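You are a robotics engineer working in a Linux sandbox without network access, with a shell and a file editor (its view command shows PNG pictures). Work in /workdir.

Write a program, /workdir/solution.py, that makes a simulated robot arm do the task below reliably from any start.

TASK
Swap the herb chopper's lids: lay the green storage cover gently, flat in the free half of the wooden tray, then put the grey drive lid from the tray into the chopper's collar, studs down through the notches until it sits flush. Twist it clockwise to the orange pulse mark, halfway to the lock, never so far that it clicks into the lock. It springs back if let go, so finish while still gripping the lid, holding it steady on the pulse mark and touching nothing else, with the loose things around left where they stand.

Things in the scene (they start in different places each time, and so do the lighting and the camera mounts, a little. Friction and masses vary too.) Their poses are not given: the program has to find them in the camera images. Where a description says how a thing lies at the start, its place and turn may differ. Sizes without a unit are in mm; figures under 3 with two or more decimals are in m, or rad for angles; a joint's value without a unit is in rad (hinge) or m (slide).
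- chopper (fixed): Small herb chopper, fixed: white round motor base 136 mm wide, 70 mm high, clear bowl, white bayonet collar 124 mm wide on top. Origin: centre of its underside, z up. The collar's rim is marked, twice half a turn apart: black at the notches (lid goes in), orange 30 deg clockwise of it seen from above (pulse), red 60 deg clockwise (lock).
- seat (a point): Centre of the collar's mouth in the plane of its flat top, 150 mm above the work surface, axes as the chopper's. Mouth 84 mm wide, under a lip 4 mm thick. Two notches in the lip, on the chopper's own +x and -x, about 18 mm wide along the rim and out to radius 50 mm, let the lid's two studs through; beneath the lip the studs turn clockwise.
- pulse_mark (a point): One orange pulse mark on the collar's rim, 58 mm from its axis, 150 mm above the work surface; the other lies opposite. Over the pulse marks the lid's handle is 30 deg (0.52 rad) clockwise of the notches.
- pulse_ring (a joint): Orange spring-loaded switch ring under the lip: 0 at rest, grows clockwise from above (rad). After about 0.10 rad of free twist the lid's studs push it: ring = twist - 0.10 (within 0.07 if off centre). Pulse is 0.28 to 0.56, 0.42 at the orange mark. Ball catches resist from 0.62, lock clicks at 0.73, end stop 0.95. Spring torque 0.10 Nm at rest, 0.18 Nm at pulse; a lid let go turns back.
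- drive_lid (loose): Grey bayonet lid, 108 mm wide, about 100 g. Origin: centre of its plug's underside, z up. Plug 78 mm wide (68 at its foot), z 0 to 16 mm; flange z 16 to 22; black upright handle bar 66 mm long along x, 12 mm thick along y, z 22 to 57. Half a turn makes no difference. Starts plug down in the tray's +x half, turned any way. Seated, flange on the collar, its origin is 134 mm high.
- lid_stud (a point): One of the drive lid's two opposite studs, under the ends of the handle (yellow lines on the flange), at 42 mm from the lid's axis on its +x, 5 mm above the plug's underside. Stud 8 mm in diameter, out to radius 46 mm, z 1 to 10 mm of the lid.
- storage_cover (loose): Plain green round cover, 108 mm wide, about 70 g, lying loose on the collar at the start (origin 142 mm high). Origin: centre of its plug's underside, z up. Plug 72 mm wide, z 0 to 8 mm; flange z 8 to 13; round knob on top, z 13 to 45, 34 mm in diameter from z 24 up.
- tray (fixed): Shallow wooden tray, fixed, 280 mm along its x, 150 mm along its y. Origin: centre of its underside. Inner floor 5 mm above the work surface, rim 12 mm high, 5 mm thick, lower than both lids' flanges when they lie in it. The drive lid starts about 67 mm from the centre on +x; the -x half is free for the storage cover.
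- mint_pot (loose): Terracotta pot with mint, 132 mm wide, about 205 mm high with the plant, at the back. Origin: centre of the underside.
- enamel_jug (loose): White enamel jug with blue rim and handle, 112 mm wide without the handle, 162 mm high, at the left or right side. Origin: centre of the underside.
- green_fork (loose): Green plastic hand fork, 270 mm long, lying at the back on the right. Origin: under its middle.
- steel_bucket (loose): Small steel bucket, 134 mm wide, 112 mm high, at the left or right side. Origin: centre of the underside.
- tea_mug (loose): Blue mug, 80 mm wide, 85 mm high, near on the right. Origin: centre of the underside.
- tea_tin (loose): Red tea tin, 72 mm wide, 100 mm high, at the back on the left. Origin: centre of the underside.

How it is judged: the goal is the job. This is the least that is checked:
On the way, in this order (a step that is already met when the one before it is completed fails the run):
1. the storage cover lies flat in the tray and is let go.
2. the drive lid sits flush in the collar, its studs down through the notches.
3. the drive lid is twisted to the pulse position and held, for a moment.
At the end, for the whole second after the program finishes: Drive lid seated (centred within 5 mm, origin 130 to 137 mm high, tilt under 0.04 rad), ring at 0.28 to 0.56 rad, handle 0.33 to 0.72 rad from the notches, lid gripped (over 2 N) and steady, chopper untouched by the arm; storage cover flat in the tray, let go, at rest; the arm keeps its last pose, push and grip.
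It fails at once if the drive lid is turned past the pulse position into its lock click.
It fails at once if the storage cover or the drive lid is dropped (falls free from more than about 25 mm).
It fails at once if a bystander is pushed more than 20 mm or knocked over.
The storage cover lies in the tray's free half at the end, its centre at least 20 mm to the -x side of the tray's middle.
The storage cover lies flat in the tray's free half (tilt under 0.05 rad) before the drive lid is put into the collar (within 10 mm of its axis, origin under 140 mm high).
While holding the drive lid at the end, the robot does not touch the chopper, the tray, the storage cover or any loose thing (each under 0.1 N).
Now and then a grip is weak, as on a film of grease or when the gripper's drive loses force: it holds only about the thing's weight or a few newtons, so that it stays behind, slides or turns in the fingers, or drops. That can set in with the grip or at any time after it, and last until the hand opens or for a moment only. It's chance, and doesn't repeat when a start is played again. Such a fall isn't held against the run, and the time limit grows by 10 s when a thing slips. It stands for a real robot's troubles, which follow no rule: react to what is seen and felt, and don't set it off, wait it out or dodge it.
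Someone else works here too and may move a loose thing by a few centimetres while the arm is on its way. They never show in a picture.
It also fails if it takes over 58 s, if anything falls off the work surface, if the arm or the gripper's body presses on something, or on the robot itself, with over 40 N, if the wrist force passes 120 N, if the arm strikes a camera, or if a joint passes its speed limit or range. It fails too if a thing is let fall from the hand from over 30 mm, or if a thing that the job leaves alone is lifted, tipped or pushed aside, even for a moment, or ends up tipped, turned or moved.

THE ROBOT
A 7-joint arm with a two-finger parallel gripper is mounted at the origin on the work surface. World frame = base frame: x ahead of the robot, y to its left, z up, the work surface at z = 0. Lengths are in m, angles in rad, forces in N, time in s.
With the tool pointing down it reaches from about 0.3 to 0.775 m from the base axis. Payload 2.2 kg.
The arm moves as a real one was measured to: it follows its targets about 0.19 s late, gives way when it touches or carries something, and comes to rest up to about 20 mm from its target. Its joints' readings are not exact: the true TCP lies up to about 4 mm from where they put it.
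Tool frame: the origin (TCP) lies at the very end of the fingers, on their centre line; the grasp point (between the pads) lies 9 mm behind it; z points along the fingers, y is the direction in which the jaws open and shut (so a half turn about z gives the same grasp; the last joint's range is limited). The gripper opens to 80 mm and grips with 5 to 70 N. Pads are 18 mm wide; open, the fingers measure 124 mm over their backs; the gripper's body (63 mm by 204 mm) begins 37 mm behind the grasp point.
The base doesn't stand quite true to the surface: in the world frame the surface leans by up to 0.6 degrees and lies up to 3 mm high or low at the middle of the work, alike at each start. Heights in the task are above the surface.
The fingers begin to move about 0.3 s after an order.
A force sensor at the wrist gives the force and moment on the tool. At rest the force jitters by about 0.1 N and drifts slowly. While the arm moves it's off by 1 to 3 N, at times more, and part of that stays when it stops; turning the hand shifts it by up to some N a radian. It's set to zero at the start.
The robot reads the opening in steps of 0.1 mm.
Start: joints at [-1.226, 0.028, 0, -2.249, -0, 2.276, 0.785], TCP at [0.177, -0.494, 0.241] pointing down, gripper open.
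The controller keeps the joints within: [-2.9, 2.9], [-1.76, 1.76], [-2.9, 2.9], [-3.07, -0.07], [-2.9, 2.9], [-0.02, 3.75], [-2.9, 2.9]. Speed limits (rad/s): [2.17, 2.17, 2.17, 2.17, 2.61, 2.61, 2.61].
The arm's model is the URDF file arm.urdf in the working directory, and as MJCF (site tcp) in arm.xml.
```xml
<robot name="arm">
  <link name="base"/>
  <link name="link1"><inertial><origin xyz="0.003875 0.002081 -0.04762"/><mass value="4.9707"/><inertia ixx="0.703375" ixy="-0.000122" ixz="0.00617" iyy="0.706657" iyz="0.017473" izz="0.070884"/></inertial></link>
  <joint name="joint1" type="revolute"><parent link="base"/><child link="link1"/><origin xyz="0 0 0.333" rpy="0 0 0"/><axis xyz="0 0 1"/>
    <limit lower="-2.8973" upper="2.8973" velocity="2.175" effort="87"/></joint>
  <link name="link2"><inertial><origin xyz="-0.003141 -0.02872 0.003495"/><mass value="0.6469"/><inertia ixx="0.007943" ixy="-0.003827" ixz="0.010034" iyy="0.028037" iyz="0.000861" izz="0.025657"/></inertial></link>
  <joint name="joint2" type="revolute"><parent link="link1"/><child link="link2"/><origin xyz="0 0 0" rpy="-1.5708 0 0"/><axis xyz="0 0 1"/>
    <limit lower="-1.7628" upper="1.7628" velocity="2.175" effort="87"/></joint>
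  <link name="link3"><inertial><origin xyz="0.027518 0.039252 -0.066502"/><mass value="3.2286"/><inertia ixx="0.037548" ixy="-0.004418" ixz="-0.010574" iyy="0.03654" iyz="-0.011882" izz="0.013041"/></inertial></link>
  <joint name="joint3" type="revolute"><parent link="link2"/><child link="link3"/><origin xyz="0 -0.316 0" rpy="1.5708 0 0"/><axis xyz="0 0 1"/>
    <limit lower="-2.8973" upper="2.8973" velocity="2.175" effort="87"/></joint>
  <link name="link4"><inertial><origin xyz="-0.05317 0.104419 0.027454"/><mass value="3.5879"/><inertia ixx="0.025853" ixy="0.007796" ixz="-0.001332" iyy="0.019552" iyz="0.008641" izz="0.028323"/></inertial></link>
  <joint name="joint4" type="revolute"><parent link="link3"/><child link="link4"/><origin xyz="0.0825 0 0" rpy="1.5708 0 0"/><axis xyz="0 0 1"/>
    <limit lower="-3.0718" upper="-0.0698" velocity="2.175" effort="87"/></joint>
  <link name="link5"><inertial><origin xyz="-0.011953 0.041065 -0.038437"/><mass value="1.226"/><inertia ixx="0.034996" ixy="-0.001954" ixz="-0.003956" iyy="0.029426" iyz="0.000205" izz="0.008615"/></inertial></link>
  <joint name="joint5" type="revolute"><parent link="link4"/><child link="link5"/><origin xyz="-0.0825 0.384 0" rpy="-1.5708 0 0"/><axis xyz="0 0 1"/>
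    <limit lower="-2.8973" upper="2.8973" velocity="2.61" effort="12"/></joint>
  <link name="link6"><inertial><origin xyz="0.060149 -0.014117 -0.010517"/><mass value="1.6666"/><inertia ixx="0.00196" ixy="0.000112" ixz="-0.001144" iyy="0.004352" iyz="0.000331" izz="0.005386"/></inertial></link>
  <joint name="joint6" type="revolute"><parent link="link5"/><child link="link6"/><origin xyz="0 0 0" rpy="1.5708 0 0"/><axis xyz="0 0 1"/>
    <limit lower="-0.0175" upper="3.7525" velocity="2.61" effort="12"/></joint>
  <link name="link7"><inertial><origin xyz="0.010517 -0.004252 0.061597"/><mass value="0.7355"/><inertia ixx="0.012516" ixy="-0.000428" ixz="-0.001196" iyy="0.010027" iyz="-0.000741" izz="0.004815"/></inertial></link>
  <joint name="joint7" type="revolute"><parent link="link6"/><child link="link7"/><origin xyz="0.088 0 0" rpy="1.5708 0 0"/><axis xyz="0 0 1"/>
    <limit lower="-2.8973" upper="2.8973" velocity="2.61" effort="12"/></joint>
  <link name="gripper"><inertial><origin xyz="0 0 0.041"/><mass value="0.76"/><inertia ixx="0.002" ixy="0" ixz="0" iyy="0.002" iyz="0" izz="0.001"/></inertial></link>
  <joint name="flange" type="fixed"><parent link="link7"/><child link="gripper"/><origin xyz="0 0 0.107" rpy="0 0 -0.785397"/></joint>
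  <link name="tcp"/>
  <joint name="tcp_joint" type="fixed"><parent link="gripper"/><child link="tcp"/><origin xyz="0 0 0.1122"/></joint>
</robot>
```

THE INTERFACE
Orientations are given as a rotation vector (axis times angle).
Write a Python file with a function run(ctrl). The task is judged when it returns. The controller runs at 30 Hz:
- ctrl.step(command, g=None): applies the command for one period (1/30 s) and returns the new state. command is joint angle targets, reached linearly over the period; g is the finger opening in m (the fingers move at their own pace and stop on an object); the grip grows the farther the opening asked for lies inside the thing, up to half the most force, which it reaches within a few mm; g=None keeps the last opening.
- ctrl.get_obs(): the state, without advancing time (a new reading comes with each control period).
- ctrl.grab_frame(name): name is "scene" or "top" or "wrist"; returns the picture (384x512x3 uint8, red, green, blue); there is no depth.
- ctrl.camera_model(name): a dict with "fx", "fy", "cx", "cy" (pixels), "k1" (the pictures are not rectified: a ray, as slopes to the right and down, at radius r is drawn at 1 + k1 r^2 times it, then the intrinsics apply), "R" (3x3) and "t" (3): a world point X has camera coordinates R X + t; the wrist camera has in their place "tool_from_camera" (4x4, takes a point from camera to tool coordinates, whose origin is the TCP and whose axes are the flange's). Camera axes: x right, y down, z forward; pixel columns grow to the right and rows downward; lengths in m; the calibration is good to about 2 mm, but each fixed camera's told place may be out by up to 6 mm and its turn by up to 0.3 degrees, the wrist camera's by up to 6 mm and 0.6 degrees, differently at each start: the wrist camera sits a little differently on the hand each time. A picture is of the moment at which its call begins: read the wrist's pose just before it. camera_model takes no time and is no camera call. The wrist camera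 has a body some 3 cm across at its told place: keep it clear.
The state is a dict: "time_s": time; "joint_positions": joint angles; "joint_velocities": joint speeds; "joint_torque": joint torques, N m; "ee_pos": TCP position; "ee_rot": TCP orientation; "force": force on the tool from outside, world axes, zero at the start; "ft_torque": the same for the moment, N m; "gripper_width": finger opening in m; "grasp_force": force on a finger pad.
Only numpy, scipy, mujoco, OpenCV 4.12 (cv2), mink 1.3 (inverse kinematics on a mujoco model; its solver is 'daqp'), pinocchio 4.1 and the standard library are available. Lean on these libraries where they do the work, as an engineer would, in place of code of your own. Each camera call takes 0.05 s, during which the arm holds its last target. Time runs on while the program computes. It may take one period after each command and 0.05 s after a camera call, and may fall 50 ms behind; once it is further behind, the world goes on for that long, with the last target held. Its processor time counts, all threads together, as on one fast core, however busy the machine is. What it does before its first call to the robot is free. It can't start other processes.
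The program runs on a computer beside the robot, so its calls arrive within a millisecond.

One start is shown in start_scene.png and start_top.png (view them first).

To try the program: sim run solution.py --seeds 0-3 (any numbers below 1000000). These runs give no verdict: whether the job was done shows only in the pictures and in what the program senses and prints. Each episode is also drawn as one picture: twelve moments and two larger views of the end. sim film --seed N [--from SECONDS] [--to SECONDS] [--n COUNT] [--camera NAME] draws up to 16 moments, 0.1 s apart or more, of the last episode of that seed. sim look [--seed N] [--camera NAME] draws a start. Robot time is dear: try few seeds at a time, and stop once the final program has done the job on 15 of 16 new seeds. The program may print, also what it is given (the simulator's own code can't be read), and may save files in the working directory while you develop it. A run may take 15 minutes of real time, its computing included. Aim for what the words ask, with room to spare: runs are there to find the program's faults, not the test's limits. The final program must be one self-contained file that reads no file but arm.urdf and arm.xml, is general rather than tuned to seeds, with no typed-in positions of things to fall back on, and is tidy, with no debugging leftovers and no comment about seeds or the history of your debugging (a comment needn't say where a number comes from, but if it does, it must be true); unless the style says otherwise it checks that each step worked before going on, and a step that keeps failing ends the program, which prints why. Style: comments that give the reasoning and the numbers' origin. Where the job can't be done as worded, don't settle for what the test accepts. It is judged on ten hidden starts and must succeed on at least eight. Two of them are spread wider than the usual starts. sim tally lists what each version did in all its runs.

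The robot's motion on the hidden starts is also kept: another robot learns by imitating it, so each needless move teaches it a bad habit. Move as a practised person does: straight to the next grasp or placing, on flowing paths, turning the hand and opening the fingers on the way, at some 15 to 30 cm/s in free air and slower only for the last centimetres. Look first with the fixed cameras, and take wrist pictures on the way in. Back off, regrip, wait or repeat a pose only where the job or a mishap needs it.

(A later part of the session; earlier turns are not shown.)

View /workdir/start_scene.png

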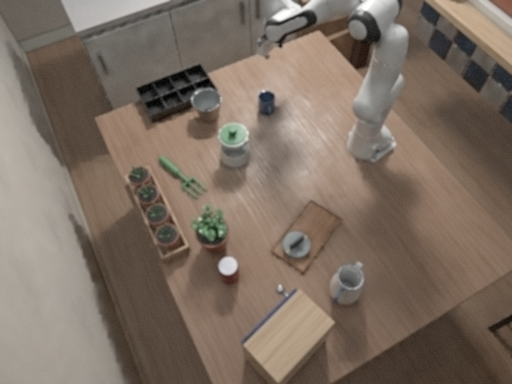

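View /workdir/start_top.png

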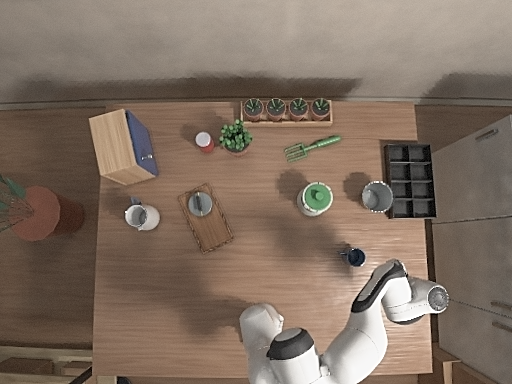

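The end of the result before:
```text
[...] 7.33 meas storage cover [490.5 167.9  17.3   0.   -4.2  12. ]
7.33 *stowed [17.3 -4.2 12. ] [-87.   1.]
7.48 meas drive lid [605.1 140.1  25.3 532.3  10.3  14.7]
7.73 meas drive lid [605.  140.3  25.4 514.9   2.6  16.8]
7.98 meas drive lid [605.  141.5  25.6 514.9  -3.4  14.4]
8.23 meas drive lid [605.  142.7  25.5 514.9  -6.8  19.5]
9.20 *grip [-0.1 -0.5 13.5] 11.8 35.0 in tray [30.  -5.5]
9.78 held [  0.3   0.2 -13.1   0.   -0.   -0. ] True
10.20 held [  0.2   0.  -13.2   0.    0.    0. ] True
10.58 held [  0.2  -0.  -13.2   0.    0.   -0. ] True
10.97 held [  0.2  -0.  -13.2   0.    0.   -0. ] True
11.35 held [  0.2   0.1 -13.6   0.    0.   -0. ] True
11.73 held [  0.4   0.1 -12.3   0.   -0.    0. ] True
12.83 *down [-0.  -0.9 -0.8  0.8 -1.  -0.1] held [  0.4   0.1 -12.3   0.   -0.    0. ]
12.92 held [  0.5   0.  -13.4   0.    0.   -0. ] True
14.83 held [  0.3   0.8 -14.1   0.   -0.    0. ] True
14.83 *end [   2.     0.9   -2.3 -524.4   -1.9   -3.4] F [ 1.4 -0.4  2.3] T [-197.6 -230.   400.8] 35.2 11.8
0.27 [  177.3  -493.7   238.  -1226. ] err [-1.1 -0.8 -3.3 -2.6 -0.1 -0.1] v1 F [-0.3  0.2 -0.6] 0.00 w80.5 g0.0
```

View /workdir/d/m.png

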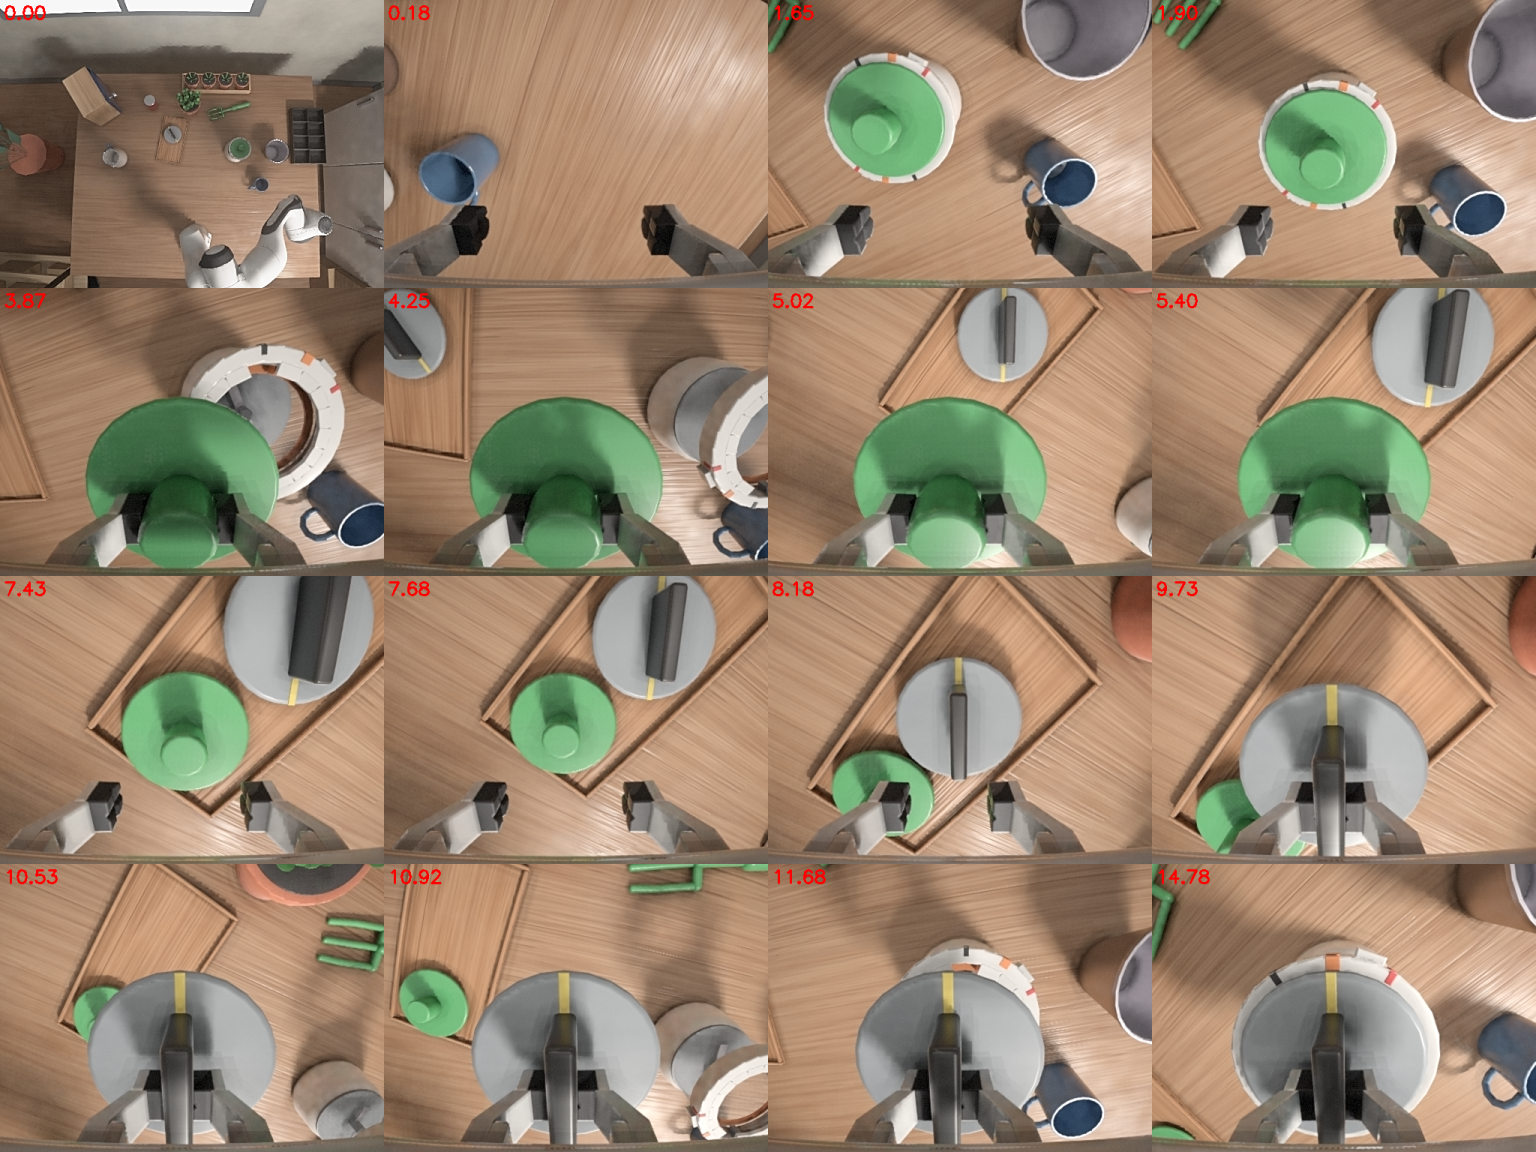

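```bash
cd /workdir; cat > t3.py <<'E'
import pickle,glob,numpy as np,sys
np.set_printoptions(precision=2,suppress=True,linewidth=220)
g=np.r_[np.arange(.02,.46,.04),.46,.48,.49,.5,.51,.52];print(' '*18,g)
for f in sys.argv[1:]:
    L=pickle.load(open(f,'rb'))[0][-56:-16];y=np.array([l[2][3] for l in L]);print(f[2:],np.interp(g,y[-1]+.5236-y,[l[0]['ft_torque'][2] for l in L]))
E
python t3.py d/r_*
```

```text
                   [0.02 0.06 0.1  0.14 0.18 0.22 0.26 0.3  0.34 0.38 0.42 0.46 0.48 0.49 0.5  0.51 0.52]
r_188513503.pkl [0.05 0.05 0.06 0.17 0.16 0.2  0.23 0.25 0.32 0.35 0.34 0.3  0.27 0.25 0.25 0.23 0.22]
r_188596738.pkl [0.08 0.09 0.15 0.19 0.2  0.2  0.2  0.2  0.2  0.21 0.2  0.21 0.21 0.21 0.22 0.29 0.41]
r_188599071.pkl [0.08 0.08 0.09 0.2  0.2  0.21 0.2  0.21 0.21 0.2  0.21 0.22 0.22 0.22 0.23 0.26 0.39]
r_188600108.pkl [0.06 0.05 0.06 0.17 0.18 0.19 0.19 0.19 0.2  0.21 0.21 0.21 0.21 0.22 0.22 0.24 0.32]
r_188603839.pkl [0.06 0.06 0.16 0.16 0.16 0.17 0.17 0.17 0.18 0.18 0.18 0.19 0.19 0.19 0.19 0.19 0.23]
r_188620833.pkl [0.05 0.08 0.17 0.18 0.18 0.2  0.19 0.19 0.2  0.2  0.21 0.21 0.22 0.22 0.22 0.23 0.36]
r_188622701.pkl [0.07 0.06 0.1  0.16 0.16 0.17 0.17 0.18 0.17 0.18 0.18 0.18 0.19 0.19 0.19 0.19 0.25]
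```

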